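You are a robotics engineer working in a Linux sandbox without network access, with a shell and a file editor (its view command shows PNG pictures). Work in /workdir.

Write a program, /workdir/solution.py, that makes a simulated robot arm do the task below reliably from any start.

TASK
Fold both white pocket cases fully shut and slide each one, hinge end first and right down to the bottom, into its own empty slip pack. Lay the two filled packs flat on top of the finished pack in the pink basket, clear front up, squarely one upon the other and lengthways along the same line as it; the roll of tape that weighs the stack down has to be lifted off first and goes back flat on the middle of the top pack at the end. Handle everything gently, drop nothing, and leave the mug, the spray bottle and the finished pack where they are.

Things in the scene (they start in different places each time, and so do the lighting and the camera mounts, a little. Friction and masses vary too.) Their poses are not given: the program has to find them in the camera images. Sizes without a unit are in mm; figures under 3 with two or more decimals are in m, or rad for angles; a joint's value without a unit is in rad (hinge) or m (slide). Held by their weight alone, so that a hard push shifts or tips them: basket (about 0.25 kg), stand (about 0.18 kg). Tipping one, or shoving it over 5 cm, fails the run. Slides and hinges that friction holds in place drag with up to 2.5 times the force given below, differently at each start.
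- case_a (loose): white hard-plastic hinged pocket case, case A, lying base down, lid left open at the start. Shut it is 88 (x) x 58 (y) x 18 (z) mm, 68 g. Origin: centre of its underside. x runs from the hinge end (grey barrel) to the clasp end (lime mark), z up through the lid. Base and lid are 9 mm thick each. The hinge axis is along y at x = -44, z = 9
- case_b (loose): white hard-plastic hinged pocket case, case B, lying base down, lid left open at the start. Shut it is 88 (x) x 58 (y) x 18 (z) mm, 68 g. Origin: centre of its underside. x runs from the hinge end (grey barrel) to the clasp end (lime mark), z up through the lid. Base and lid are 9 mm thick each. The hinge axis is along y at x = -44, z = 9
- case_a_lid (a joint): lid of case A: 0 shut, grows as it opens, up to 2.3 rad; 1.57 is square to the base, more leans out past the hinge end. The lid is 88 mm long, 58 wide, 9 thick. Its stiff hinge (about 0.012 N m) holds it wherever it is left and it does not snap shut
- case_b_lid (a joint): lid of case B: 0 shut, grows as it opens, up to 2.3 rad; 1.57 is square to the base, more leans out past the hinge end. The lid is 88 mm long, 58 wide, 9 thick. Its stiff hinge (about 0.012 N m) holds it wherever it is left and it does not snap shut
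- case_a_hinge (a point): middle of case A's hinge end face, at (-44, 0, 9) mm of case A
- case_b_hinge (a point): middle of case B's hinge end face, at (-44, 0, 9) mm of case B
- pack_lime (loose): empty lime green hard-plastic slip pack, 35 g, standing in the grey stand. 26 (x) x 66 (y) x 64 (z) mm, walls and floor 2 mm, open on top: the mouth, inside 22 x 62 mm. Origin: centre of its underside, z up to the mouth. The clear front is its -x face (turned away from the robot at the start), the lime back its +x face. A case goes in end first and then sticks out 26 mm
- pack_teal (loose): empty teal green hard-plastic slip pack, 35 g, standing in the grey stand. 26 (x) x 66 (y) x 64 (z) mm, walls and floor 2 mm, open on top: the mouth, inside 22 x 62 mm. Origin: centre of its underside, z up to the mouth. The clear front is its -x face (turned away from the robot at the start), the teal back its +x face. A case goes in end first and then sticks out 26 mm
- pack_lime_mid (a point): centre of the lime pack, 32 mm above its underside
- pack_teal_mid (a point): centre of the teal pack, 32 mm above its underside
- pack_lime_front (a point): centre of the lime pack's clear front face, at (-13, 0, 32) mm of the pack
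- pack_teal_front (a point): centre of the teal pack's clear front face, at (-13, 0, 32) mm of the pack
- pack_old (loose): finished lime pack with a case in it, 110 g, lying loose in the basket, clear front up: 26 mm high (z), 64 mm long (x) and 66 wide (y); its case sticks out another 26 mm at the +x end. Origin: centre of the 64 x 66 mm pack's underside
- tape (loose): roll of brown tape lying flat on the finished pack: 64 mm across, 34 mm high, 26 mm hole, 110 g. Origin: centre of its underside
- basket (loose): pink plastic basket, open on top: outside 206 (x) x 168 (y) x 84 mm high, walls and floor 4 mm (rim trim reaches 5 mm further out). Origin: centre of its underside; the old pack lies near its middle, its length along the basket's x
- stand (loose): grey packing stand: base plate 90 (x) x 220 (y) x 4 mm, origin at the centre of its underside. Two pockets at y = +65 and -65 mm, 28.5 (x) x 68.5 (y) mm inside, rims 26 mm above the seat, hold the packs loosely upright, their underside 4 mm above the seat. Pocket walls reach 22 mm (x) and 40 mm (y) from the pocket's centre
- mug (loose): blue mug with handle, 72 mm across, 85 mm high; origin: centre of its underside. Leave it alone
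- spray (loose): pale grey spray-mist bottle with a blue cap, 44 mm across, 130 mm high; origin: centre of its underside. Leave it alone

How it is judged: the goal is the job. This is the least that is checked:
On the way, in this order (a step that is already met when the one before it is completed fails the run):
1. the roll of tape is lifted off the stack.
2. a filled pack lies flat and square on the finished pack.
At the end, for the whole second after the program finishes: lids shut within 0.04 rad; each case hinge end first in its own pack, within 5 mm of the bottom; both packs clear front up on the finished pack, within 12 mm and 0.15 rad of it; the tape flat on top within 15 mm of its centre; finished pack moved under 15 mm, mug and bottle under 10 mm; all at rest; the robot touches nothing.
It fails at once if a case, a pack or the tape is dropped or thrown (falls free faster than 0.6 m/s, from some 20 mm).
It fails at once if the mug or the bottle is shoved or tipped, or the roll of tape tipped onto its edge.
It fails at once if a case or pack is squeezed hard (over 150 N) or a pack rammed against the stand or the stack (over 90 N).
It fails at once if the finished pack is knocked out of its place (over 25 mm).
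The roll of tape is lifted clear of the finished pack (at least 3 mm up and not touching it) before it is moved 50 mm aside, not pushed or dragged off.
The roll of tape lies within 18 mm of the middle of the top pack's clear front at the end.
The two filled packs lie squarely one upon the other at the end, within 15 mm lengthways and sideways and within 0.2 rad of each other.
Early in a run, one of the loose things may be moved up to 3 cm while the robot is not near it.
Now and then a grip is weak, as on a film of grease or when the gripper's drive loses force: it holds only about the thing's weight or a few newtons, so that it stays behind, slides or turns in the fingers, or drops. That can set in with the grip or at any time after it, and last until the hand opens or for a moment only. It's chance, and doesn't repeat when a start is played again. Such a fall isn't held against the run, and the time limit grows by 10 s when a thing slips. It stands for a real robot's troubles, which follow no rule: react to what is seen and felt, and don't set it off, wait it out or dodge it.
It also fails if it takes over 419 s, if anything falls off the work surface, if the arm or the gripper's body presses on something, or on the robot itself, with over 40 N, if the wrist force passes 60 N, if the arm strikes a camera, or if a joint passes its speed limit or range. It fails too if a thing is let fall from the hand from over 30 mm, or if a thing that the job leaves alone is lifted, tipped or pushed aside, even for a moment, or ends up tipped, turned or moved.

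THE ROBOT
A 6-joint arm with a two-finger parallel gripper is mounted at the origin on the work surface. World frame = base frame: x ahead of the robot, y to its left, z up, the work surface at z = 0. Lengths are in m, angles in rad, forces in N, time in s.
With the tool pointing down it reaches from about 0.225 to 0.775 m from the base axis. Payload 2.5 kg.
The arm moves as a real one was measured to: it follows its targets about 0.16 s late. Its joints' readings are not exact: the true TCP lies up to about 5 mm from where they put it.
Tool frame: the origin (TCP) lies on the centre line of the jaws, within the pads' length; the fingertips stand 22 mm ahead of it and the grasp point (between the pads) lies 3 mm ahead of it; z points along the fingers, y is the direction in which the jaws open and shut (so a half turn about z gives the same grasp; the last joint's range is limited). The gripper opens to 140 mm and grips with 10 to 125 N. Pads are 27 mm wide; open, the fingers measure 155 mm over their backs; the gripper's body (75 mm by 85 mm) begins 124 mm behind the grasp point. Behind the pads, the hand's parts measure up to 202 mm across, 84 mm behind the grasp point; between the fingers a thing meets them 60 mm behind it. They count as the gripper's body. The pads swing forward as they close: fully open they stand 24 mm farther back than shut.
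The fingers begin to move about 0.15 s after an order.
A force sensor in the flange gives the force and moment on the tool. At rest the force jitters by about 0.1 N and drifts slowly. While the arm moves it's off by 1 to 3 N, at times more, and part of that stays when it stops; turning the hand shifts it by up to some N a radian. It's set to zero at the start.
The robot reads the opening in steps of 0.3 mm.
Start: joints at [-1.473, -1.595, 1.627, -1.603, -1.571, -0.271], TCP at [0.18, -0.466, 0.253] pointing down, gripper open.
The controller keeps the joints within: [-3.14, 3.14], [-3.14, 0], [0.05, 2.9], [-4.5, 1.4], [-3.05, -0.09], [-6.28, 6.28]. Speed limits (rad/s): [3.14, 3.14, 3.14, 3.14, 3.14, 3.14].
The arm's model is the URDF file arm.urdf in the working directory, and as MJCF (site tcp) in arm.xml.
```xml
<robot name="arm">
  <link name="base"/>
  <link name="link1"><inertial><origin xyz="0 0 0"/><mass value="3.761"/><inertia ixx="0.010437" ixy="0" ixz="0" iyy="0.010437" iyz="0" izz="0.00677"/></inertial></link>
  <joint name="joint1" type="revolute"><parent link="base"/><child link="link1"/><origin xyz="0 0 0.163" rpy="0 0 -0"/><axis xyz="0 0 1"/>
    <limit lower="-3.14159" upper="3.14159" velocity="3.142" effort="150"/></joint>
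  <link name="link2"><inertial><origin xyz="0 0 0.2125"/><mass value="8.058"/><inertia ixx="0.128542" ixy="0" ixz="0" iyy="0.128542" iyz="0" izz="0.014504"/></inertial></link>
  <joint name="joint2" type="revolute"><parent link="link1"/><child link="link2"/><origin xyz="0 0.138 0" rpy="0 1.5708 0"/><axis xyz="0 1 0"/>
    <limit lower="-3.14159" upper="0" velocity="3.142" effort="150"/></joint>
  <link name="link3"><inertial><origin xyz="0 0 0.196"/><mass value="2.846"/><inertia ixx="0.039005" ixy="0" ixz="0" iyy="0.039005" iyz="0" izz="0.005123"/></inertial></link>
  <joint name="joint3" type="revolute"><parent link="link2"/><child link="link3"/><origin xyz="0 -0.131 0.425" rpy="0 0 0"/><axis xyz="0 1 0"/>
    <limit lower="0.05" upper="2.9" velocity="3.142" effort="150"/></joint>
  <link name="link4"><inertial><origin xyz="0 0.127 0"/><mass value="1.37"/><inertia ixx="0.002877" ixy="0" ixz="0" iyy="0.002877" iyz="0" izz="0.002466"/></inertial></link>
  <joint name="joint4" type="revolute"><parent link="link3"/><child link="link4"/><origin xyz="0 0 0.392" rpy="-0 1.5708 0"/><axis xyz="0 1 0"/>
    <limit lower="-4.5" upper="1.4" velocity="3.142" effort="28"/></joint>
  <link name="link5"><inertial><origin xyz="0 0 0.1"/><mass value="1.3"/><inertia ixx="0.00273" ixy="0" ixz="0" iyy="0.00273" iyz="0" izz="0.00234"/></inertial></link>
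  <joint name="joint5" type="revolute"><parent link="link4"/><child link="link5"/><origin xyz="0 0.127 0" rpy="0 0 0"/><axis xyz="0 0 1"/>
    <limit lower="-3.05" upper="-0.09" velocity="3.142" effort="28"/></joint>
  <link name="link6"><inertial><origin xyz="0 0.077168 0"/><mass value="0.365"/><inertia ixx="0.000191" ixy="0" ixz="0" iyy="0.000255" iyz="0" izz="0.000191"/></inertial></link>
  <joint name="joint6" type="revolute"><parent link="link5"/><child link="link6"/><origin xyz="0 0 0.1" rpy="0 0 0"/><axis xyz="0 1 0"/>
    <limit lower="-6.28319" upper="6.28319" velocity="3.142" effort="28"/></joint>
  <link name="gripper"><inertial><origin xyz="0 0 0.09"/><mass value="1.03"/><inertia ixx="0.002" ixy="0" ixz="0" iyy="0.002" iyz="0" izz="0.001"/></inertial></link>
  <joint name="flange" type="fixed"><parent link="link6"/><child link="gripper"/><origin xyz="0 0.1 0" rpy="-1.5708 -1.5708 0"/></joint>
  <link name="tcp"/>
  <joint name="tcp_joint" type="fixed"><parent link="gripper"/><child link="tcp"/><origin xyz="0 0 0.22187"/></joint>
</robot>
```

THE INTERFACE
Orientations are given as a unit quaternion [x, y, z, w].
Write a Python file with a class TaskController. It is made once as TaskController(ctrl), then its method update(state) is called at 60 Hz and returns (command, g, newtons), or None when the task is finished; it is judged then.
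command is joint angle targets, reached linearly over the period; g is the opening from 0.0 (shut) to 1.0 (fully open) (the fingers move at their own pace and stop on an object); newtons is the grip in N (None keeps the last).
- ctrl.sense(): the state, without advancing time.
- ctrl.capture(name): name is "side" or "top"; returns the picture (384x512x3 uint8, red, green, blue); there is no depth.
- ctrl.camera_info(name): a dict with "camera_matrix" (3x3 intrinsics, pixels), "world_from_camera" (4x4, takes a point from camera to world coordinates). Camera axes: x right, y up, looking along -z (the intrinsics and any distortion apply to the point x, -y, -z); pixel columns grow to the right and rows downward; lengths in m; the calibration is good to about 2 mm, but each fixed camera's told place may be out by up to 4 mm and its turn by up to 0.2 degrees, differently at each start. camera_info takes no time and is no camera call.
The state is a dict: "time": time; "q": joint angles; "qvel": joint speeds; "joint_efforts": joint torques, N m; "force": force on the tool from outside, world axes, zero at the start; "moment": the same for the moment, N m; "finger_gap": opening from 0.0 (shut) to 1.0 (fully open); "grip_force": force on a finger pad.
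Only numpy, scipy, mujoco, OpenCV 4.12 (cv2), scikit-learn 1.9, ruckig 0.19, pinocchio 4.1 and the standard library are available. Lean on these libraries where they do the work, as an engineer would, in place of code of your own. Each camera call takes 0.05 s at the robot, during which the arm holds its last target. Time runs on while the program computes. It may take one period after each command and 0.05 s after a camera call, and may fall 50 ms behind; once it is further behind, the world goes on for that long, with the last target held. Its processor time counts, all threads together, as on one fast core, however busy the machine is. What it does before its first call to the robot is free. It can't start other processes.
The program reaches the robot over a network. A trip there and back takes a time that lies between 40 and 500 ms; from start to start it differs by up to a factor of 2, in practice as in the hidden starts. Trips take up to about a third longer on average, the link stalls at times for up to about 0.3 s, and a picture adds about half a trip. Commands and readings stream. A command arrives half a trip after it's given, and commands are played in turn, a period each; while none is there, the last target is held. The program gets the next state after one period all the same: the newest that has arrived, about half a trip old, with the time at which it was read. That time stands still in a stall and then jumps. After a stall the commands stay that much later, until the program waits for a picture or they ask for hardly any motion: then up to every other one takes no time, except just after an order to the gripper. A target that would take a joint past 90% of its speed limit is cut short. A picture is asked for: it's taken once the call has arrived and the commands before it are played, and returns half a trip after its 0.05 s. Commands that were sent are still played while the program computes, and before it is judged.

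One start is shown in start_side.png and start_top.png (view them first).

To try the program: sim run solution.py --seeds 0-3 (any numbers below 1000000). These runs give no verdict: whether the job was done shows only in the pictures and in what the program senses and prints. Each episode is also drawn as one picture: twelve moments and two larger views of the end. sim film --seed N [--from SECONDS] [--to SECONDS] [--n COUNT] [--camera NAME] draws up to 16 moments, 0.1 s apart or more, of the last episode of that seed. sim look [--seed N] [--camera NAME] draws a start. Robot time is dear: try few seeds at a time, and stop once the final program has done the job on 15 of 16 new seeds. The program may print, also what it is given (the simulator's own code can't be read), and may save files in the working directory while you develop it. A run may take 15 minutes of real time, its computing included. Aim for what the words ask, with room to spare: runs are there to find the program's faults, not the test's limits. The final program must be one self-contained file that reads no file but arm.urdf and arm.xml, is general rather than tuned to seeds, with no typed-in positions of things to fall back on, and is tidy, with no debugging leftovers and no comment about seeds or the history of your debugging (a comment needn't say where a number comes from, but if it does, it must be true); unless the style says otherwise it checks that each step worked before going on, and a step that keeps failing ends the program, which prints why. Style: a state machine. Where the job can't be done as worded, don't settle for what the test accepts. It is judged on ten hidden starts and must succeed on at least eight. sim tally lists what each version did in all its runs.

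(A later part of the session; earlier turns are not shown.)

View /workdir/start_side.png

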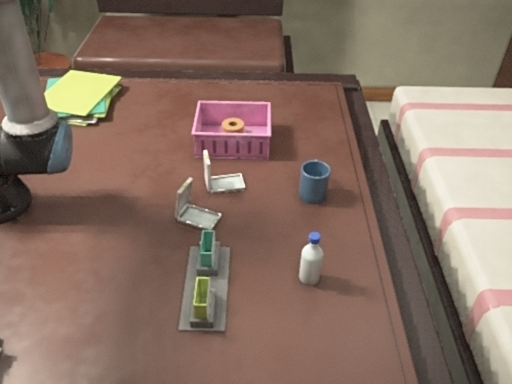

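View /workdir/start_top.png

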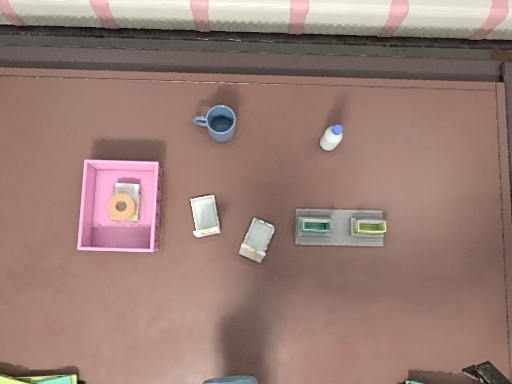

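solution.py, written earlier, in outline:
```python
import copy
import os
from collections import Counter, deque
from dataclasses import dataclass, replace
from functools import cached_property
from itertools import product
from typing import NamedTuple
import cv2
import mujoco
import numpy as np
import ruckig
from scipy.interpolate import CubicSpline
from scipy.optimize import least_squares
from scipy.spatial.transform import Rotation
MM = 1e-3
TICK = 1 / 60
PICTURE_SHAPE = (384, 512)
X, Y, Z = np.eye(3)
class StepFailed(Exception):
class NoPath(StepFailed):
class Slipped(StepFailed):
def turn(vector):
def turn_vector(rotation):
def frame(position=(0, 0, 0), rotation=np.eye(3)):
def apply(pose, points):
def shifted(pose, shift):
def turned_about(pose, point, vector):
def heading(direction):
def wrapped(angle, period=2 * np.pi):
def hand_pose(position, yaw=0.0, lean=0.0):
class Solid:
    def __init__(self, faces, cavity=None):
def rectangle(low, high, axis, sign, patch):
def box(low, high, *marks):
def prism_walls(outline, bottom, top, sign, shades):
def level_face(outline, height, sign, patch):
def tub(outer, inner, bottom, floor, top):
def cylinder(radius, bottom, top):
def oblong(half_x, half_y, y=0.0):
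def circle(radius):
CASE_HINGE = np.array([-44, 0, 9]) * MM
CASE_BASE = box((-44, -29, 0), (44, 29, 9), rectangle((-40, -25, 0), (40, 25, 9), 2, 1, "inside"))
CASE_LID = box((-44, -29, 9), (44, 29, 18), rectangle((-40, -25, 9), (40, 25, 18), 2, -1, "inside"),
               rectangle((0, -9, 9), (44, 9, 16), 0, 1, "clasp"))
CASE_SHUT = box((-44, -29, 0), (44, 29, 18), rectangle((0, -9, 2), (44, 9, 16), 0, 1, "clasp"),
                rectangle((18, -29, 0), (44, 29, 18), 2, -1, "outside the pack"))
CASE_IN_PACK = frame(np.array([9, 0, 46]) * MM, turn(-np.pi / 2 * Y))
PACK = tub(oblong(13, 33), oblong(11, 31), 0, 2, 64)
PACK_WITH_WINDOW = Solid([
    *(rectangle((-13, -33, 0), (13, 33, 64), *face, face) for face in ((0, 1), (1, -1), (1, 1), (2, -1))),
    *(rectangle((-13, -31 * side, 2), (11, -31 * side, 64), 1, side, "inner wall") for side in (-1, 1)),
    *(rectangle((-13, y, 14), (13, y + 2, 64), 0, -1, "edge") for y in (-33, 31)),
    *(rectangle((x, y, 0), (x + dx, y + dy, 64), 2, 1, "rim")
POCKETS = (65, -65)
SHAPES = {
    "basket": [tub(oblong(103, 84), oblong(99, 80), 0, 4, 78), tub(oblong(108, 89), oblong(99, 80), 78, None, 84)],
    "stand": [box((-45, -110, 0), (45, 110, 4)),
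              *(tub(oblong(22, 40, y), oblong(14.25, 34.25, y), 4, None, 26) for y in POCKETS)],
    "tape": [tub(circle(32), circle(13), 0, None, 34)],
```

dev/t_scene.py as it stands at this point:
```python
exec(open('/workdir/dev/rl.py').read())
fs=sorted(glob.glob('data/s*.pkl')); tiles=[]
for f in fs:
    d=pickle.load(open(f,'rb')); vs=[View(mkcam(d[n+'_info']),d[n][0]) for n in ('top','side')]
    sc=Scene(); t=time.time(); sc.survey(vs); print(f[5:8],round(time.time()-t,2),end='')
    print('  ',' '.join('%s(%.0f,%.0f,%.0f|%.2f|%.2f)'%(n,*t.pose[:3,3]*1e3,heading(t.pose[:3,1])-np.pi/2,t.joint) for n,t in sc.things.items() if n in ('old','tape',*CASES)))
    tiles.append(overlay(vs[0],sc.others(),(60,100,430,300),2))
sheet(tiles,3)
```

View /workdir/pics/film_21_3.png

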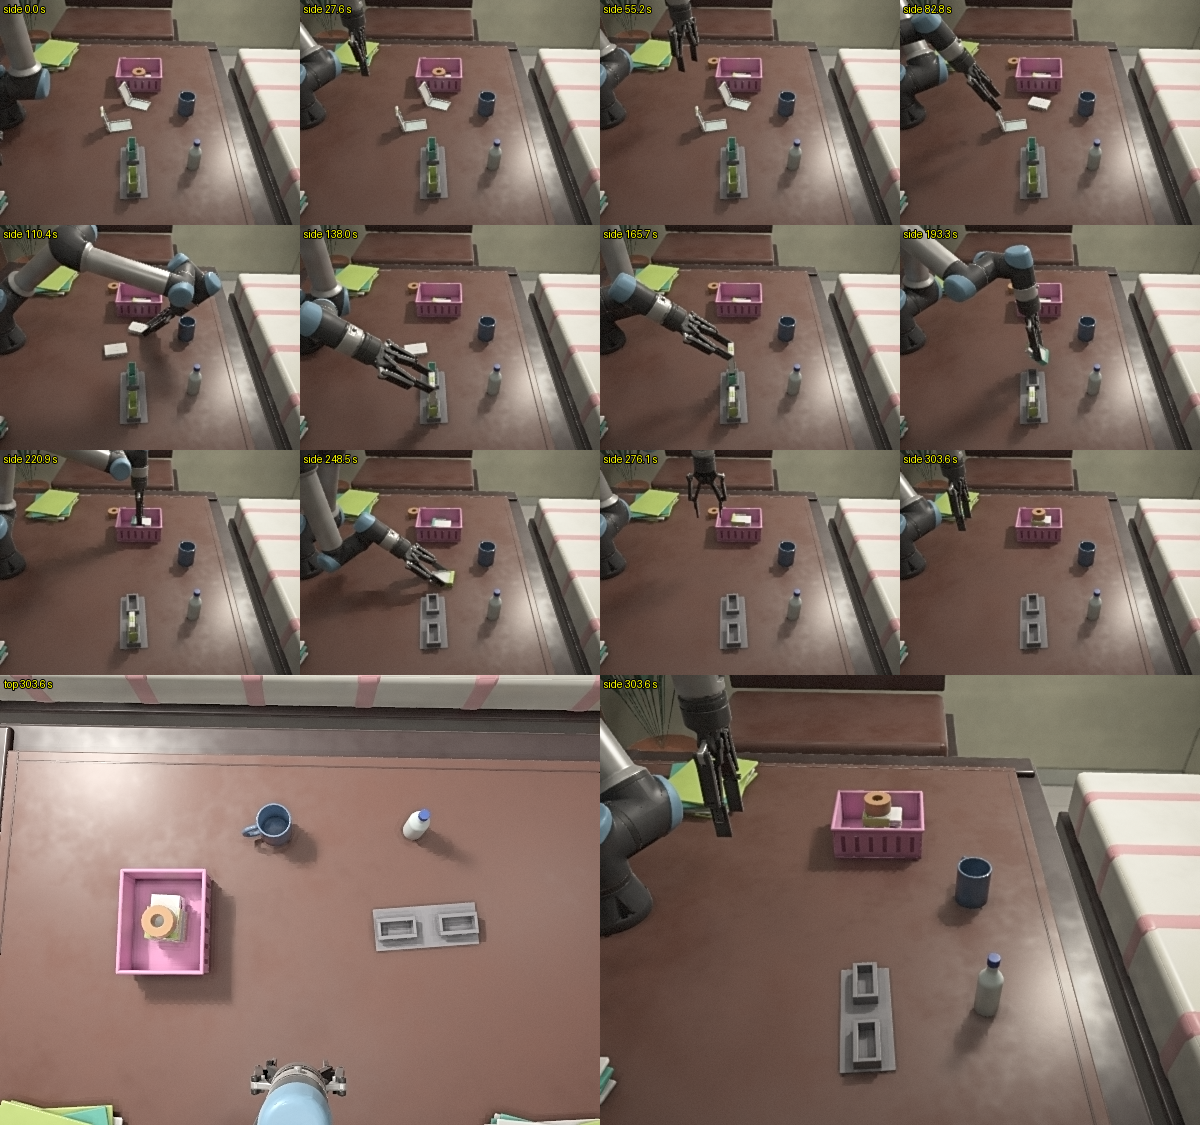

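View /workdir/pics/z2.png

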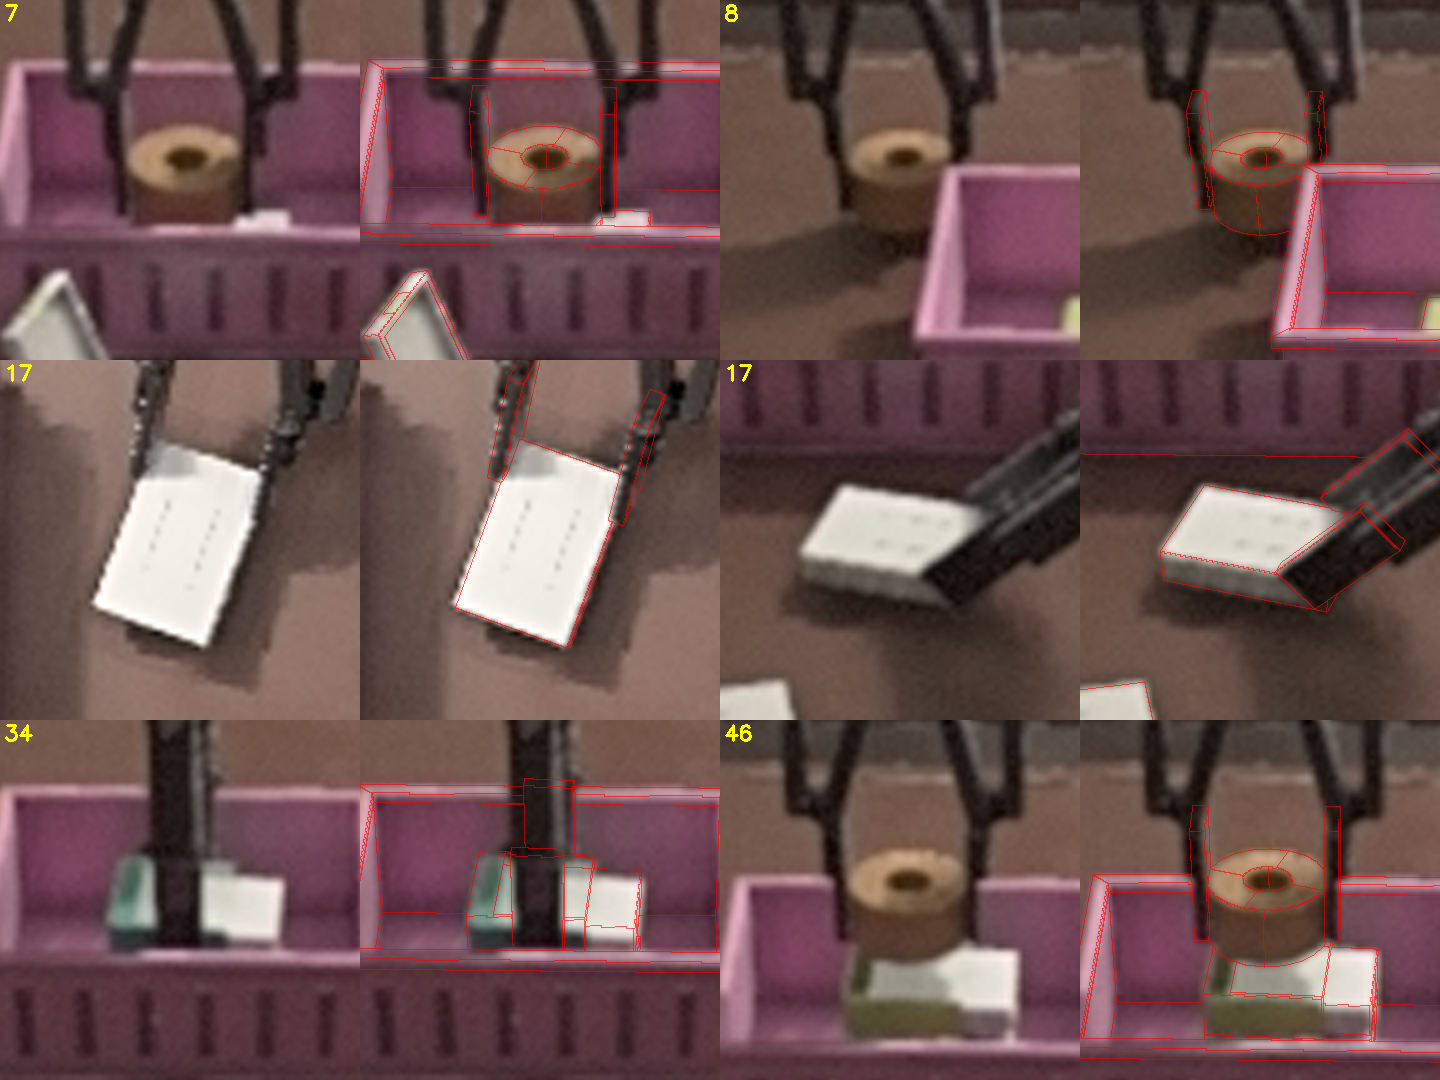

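```bash
cd /workdir; cat > dev/t5.py <<'E'
exec(open('/workdir/dev/rl.py').read())
arm=Arm()
for tag in ('005715','015532','012196','004726','018527'):
    shots,log=load(tag); print(tag,(shots[-1]['off']*1e3).round(1))
    L=[i for i,s in enumerate(shots) if 'before' in s and 'held' not in s]
    out=[]
    for i,n in ((L[1],'basket'),(L[1],'stand'),(L[1],'lime'),(L[1],'teal'),(L[1],'case A'),(L[1],'tape'),(L[2],'tape'),(L[4],'case A')):
        s=shots[i]; sc=Scene(); sc.things=things(s); t=sc[n]
        if n=='case A' and t.joint<.1: t=Thing('shut case',t.pose)
        r=best_fit([t],np.r_[sliding(t),freedom([.01*Z])],views(s),sc.neighbours(t,n)); out.append('%s %.1f'%(n,(r.thing.pose[2,3]-t.pose[2,3])*1e3))
    print('   dz',out)
    cams=[v.camera for v in views(shots[L[1]])]; arm.offsets=shots[-1]['off']; o=[]
    for s in shots[1:5]:
        for c,(K,T,p,h) in zip(cams,s['views']):
            pads=Thing('pads',arm.pose(s['q'])); u=sight_pads(View(c,p,h),pads)
            o.append(None if u is None else (u-c.project(pads.pose[:3,3])).round(1).tolist())
    print('   ',o)
    if tag in('015532','004726'):
        tiles=[] if tag=='015532' else tiles
        for s in shots[1:5]:
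            for c,(K,T,p,h) in zip(cams,s['views']):
                pads=Thing('pads',arm.pose(s['q'])); tiles.append(tile(View(c,p,h),[pads],pads.pose[:3,3],20,10))
sheet(tiles,4)
E
python dev/t5.py
```

View /workdir/pics/z1.png

```text
005715 [ 2.5 -3.2  0.6  1.7  0.3  0. ]
   dz ['basket -2.2', 'stand -1.5', 'lime -3.0', 'teal -1.4', 'case A -0.6', 'tape -2.7', 'tape -2.0', 'case A -2.3']
    [[-0.1, 0.1], [0.0, -0.0], [0.0, -0.0], [-0.0, -0.0], [-0.0, -0.0], [-0.0, 0.0], None, [-0.0, -0.0]]
015532 [ 3.2 -3.3 -0.1  1.5 -0.6 -0. ]
   dz ['basket -1.5', 'stand -0.1', 'lime 0.6', 'teal -0.0', 'case A -2.9', 'tape -2.5', 'tape -2.1', 'case A -1.8']
    [[-0.1, 0.0], [0.1, -0.2], [0.1, 0.0], [-0.1, 0.3], [0.0, 0.0], [-0.2, -0.2], None, [0.0, -0.0]]
012196 [ 4.2 -3.1  0.   0.1  1.2 -0. ]
   dz ['basket -1.3', 'stand -2.2', 'lime -2.3', 'teal 0.6', 'case A -3.9', 'tape -1.8', 'tape -1.8', 'case A -2.3']
    [[-0.3, 0.2], [0.1, -0.0], [0.1, 0.1], [-0.0, 0.1], [-0.2, -0.0], [-0.1, 0.2], [0.4, -0.3], [-0.0, -0.4]]
004726 [ 2.7 -4.   0.6  1.3  1.9  0. ]
   dz ['basket -1.8', 'stand -0.9', 'lime -0.3', 'teal 3.1', 'case A -1.5', 'tape -2.5', 'tape -2.8', 'case A -1.2']
    [[0.0, 0.1], [0.1, -0.1], [0.0, -0.1], [-0.0, 0.1], None, [-0.1, 0.1], None, None]
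018527 [ 1.5 -3.6  1.  -0.1 -0.4 -0. ]
   dz ['basket -0.7', 'stand -1.8', 'lime -2.0', 'teal -1.3', 'case A -1.5', 'tape -1.3', 'tape -0.5', 'case A 0.3']
    [[0.1, 0.3], [0.3, -0.1], [-0.2, 0.0], [-0.0, 0.1], [0.1, 0.1], [-0.2, -0.1], [0.0, -0.5], [-0.2, -0.1]]
```

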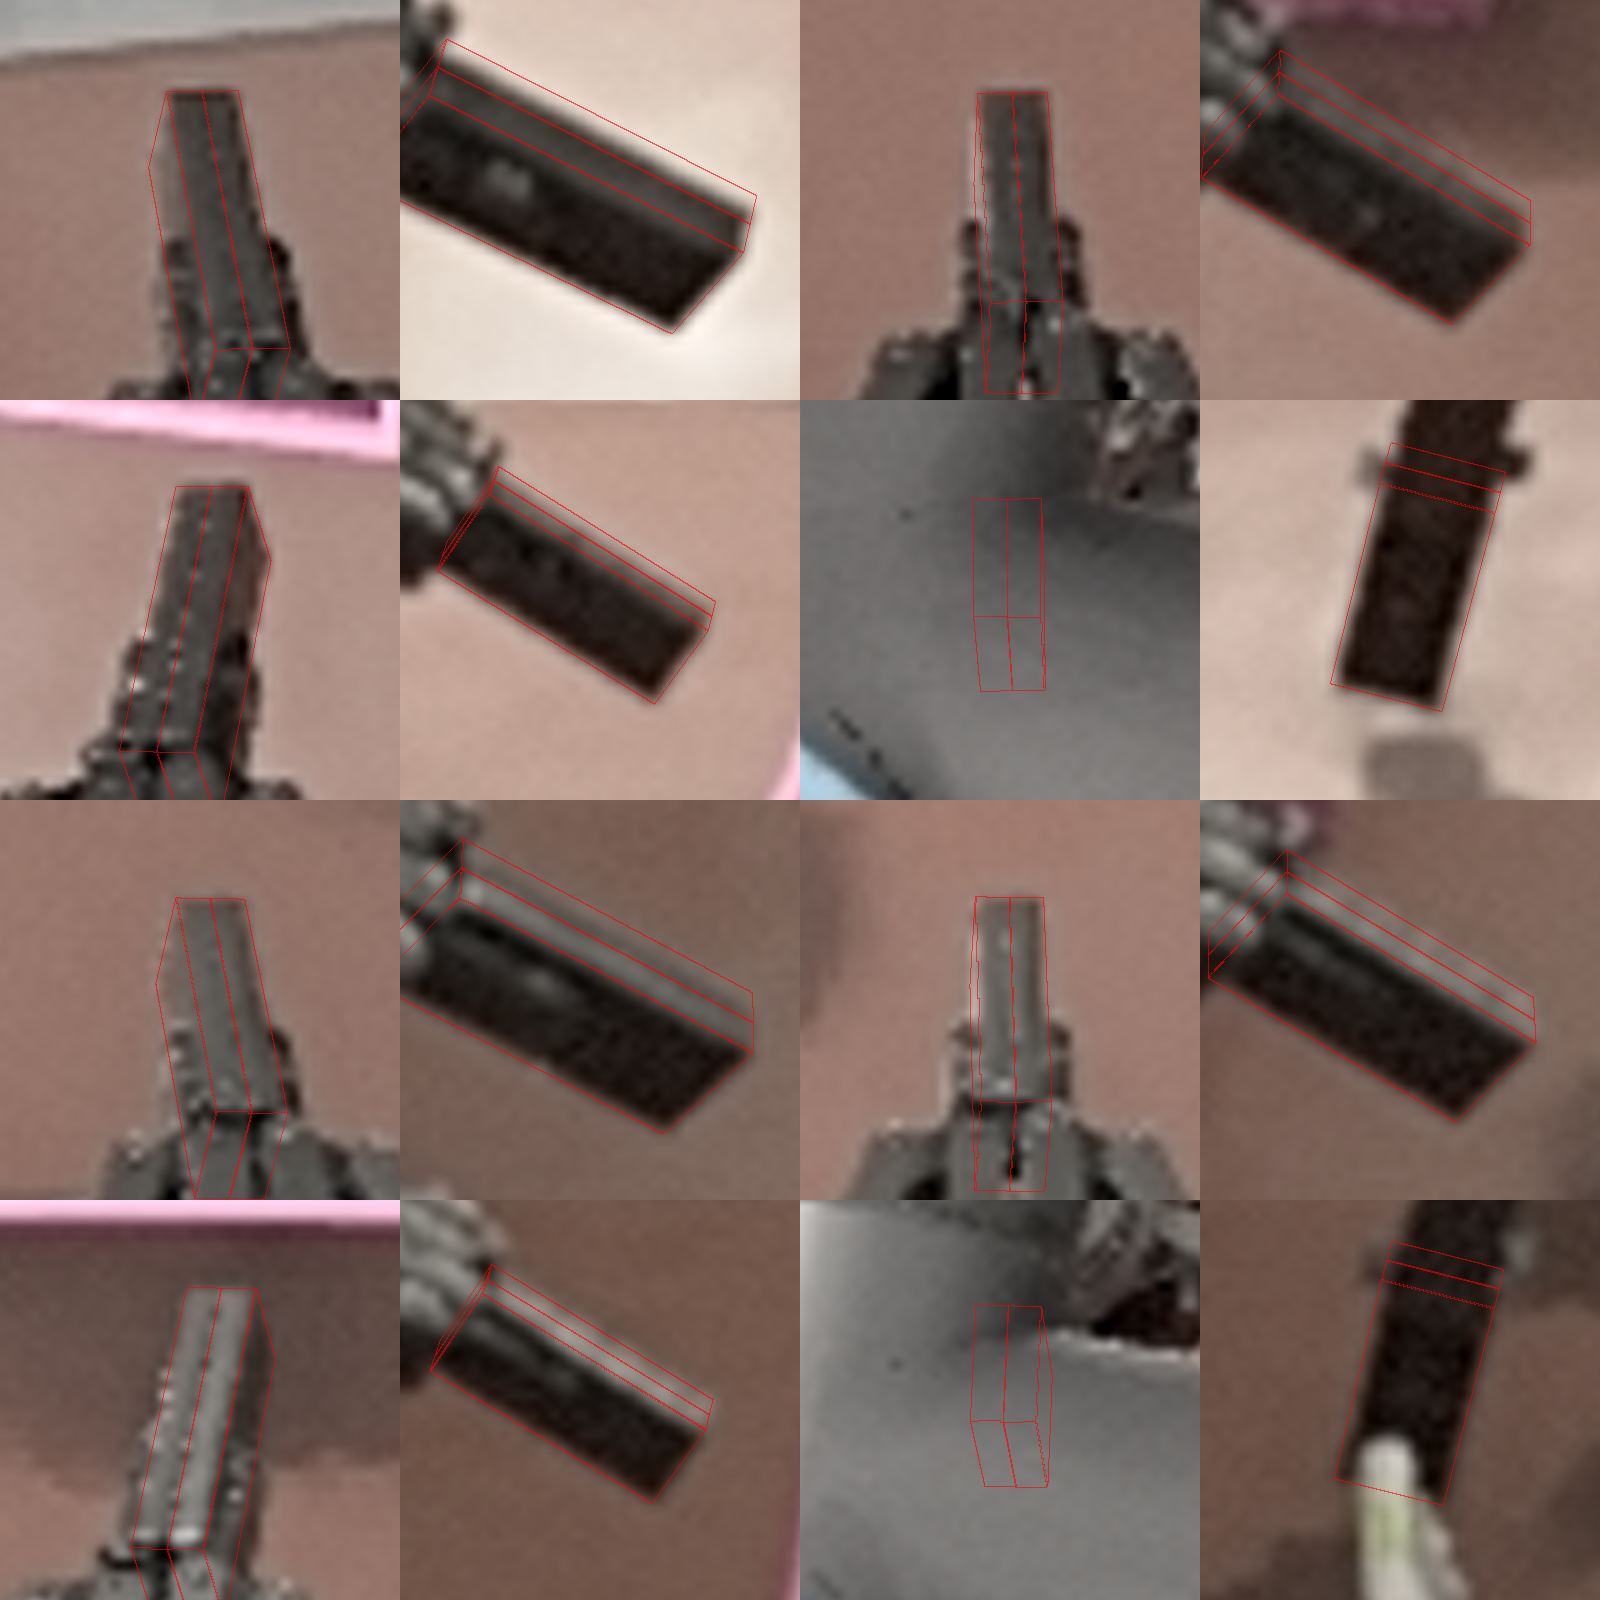

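```bash
cd /workdir; cat > dev/t6.py <<'E'
exec(open('/workdir/dev/rl.py').read())
import solution as S
arm=Arm(); D={t:load(t)[0] for t in ('005715','015532','012196','004726','018527')}
of=S.fit; sh=[]
def f(*a,**k):
    r=of(*a,**k)
    if a[0].kind=='pads': sh.append(r.share)
    return r
S.fit=f; P0=S.PAD
for w,t,tip in ((13.5,3.75,0),(13.5,3.2,0),(13,3.2,0),(12.5,3.2,0),(12.5,3.2,-.7),(13,3.2,-.7),(12.5,2.9,-.7),(12,3.2,-.7)):
  sh.clear(); dzs=[]; mis=[]
  for tag,shots in D.items():
    cams=[v.camera for v in views(shots[0])]; arm.offsets=np.zeros(6); sight=[]
    S.PAD=box((-w,-t,-65),(w,t,tip))
    for s in shots[1:5]:
        for i,v in enumerate(views(s)):
            u=sight_pads(v,Thing('pads',arm.pose(s['q'])))
            if u is not None: sight.append((i,s['q'],u))
    S.PAD=P0
    q=arm.solve(shifted(arm.pose(shots[4]['q']),-.01*Z),shots[4]['q'])
    off,cams,m=calibrated(arm,cams,sight,[(q,Thing('pads',np.eye(4)).corners())]); mis.append(m)
    L=[i for i,s in enumerate(shots) if 'before' in s and 'held' not in s]; out=[]
    for i,n in ((L[1],'teal'),(L[2],'tape'),(L[4],'case A'),(L[4],'case B')):
        s=shots[i]; sc=Scene(); sc.things=things(s); th=sc[n]
        if n in CASES and th.joint<.1: th=Thing('shut case',th.pose)
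        r=best_fit([th],np.r_[sliding(th),freedom([.01*Z])],[View(c,x[2],x[3]) for c,x in zip(cams,s['views'])],[]); out.append((r.thing.pose[2,3]-th.pose[2,3])*1e3)
    dzs.append(np.mean(out))
  print(w,t,tip,'share %.3f'%np.mean(sh),len(sh),'dz',np.round(dzs,1),'mis',np.round(mis,2),(off*1e3).round(1))
E
OMP_NUM_THREADS=1 python dev/t6.py
```

```text
13.5 3.75 0 share 0.843 36 dz [-1.5 -1.4 -1.1 -0.6 -0.4] mis [0.11 0.31 0.4  0.15 0.5 ] [ 1.5 -3.6  1.  -0.1 -0.4 -0. ]
13.5 3.2 0 share 0.855 36 dz [-0.9 -0.7 -0.9  0.   0.3] mis [0.11 0.27 0.45 0.12 0.47] [ 1.8 -3.   0.1  0.7 -0.5 -0. ]
13 3.2 0 share 0.864 36 dz [-0.9 -0.6 -0.6 -0.3  0.5] mis [0.08 0.24 0.29 0.15 0.31] [ 1.7 -2.9 -0.   1.3 -0.3 -0. ]
12.5 3.2 0 share 0.866 36 dz [-0.8 -0.5 -0.5 -0.1  0.3] mis [0.1  0.28 0.27 0.13 0.3 ] [ 1.9 -2.5 -0.5  2.2 -0.2 -0. ]
12.5 3.2 -0.7 share 0.868 36 dz [-0.6 -0.2 -0.3  0.2  0.4] mis [0.12 0.23 0.22 0.14 0.3 ] [ 1.9 -2.  -1.   3.9  0.1  0. ]
13 3.2 -0.7 share 0.865 36 dz [-0.5 -0.3 -0.4  0.7  0.4] mis [0.17 0.2  0.13 0.15 0.35] [ 1.9 -2.4 -0.6  2.8 -0.2 -0. ]
12.5 2.9 -0.7 share 0.861 35 dz [-0.4 -0.1 -0.3  0.5  0.8] mis [0.15 0.25 0.14 0.12 0.29] [ 2.2 -1.7 -1.6  4.3 -0.   0. ]
12 3.2 -0.7 share 0.865 36 dz [-0.4 -0.2 -0.2  0.1  0.4] mis [0.13 0.27 0.32 0.12 0.3 ] [ 2.  -1.7 -1.4  4.9  0.2  0. ]
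```

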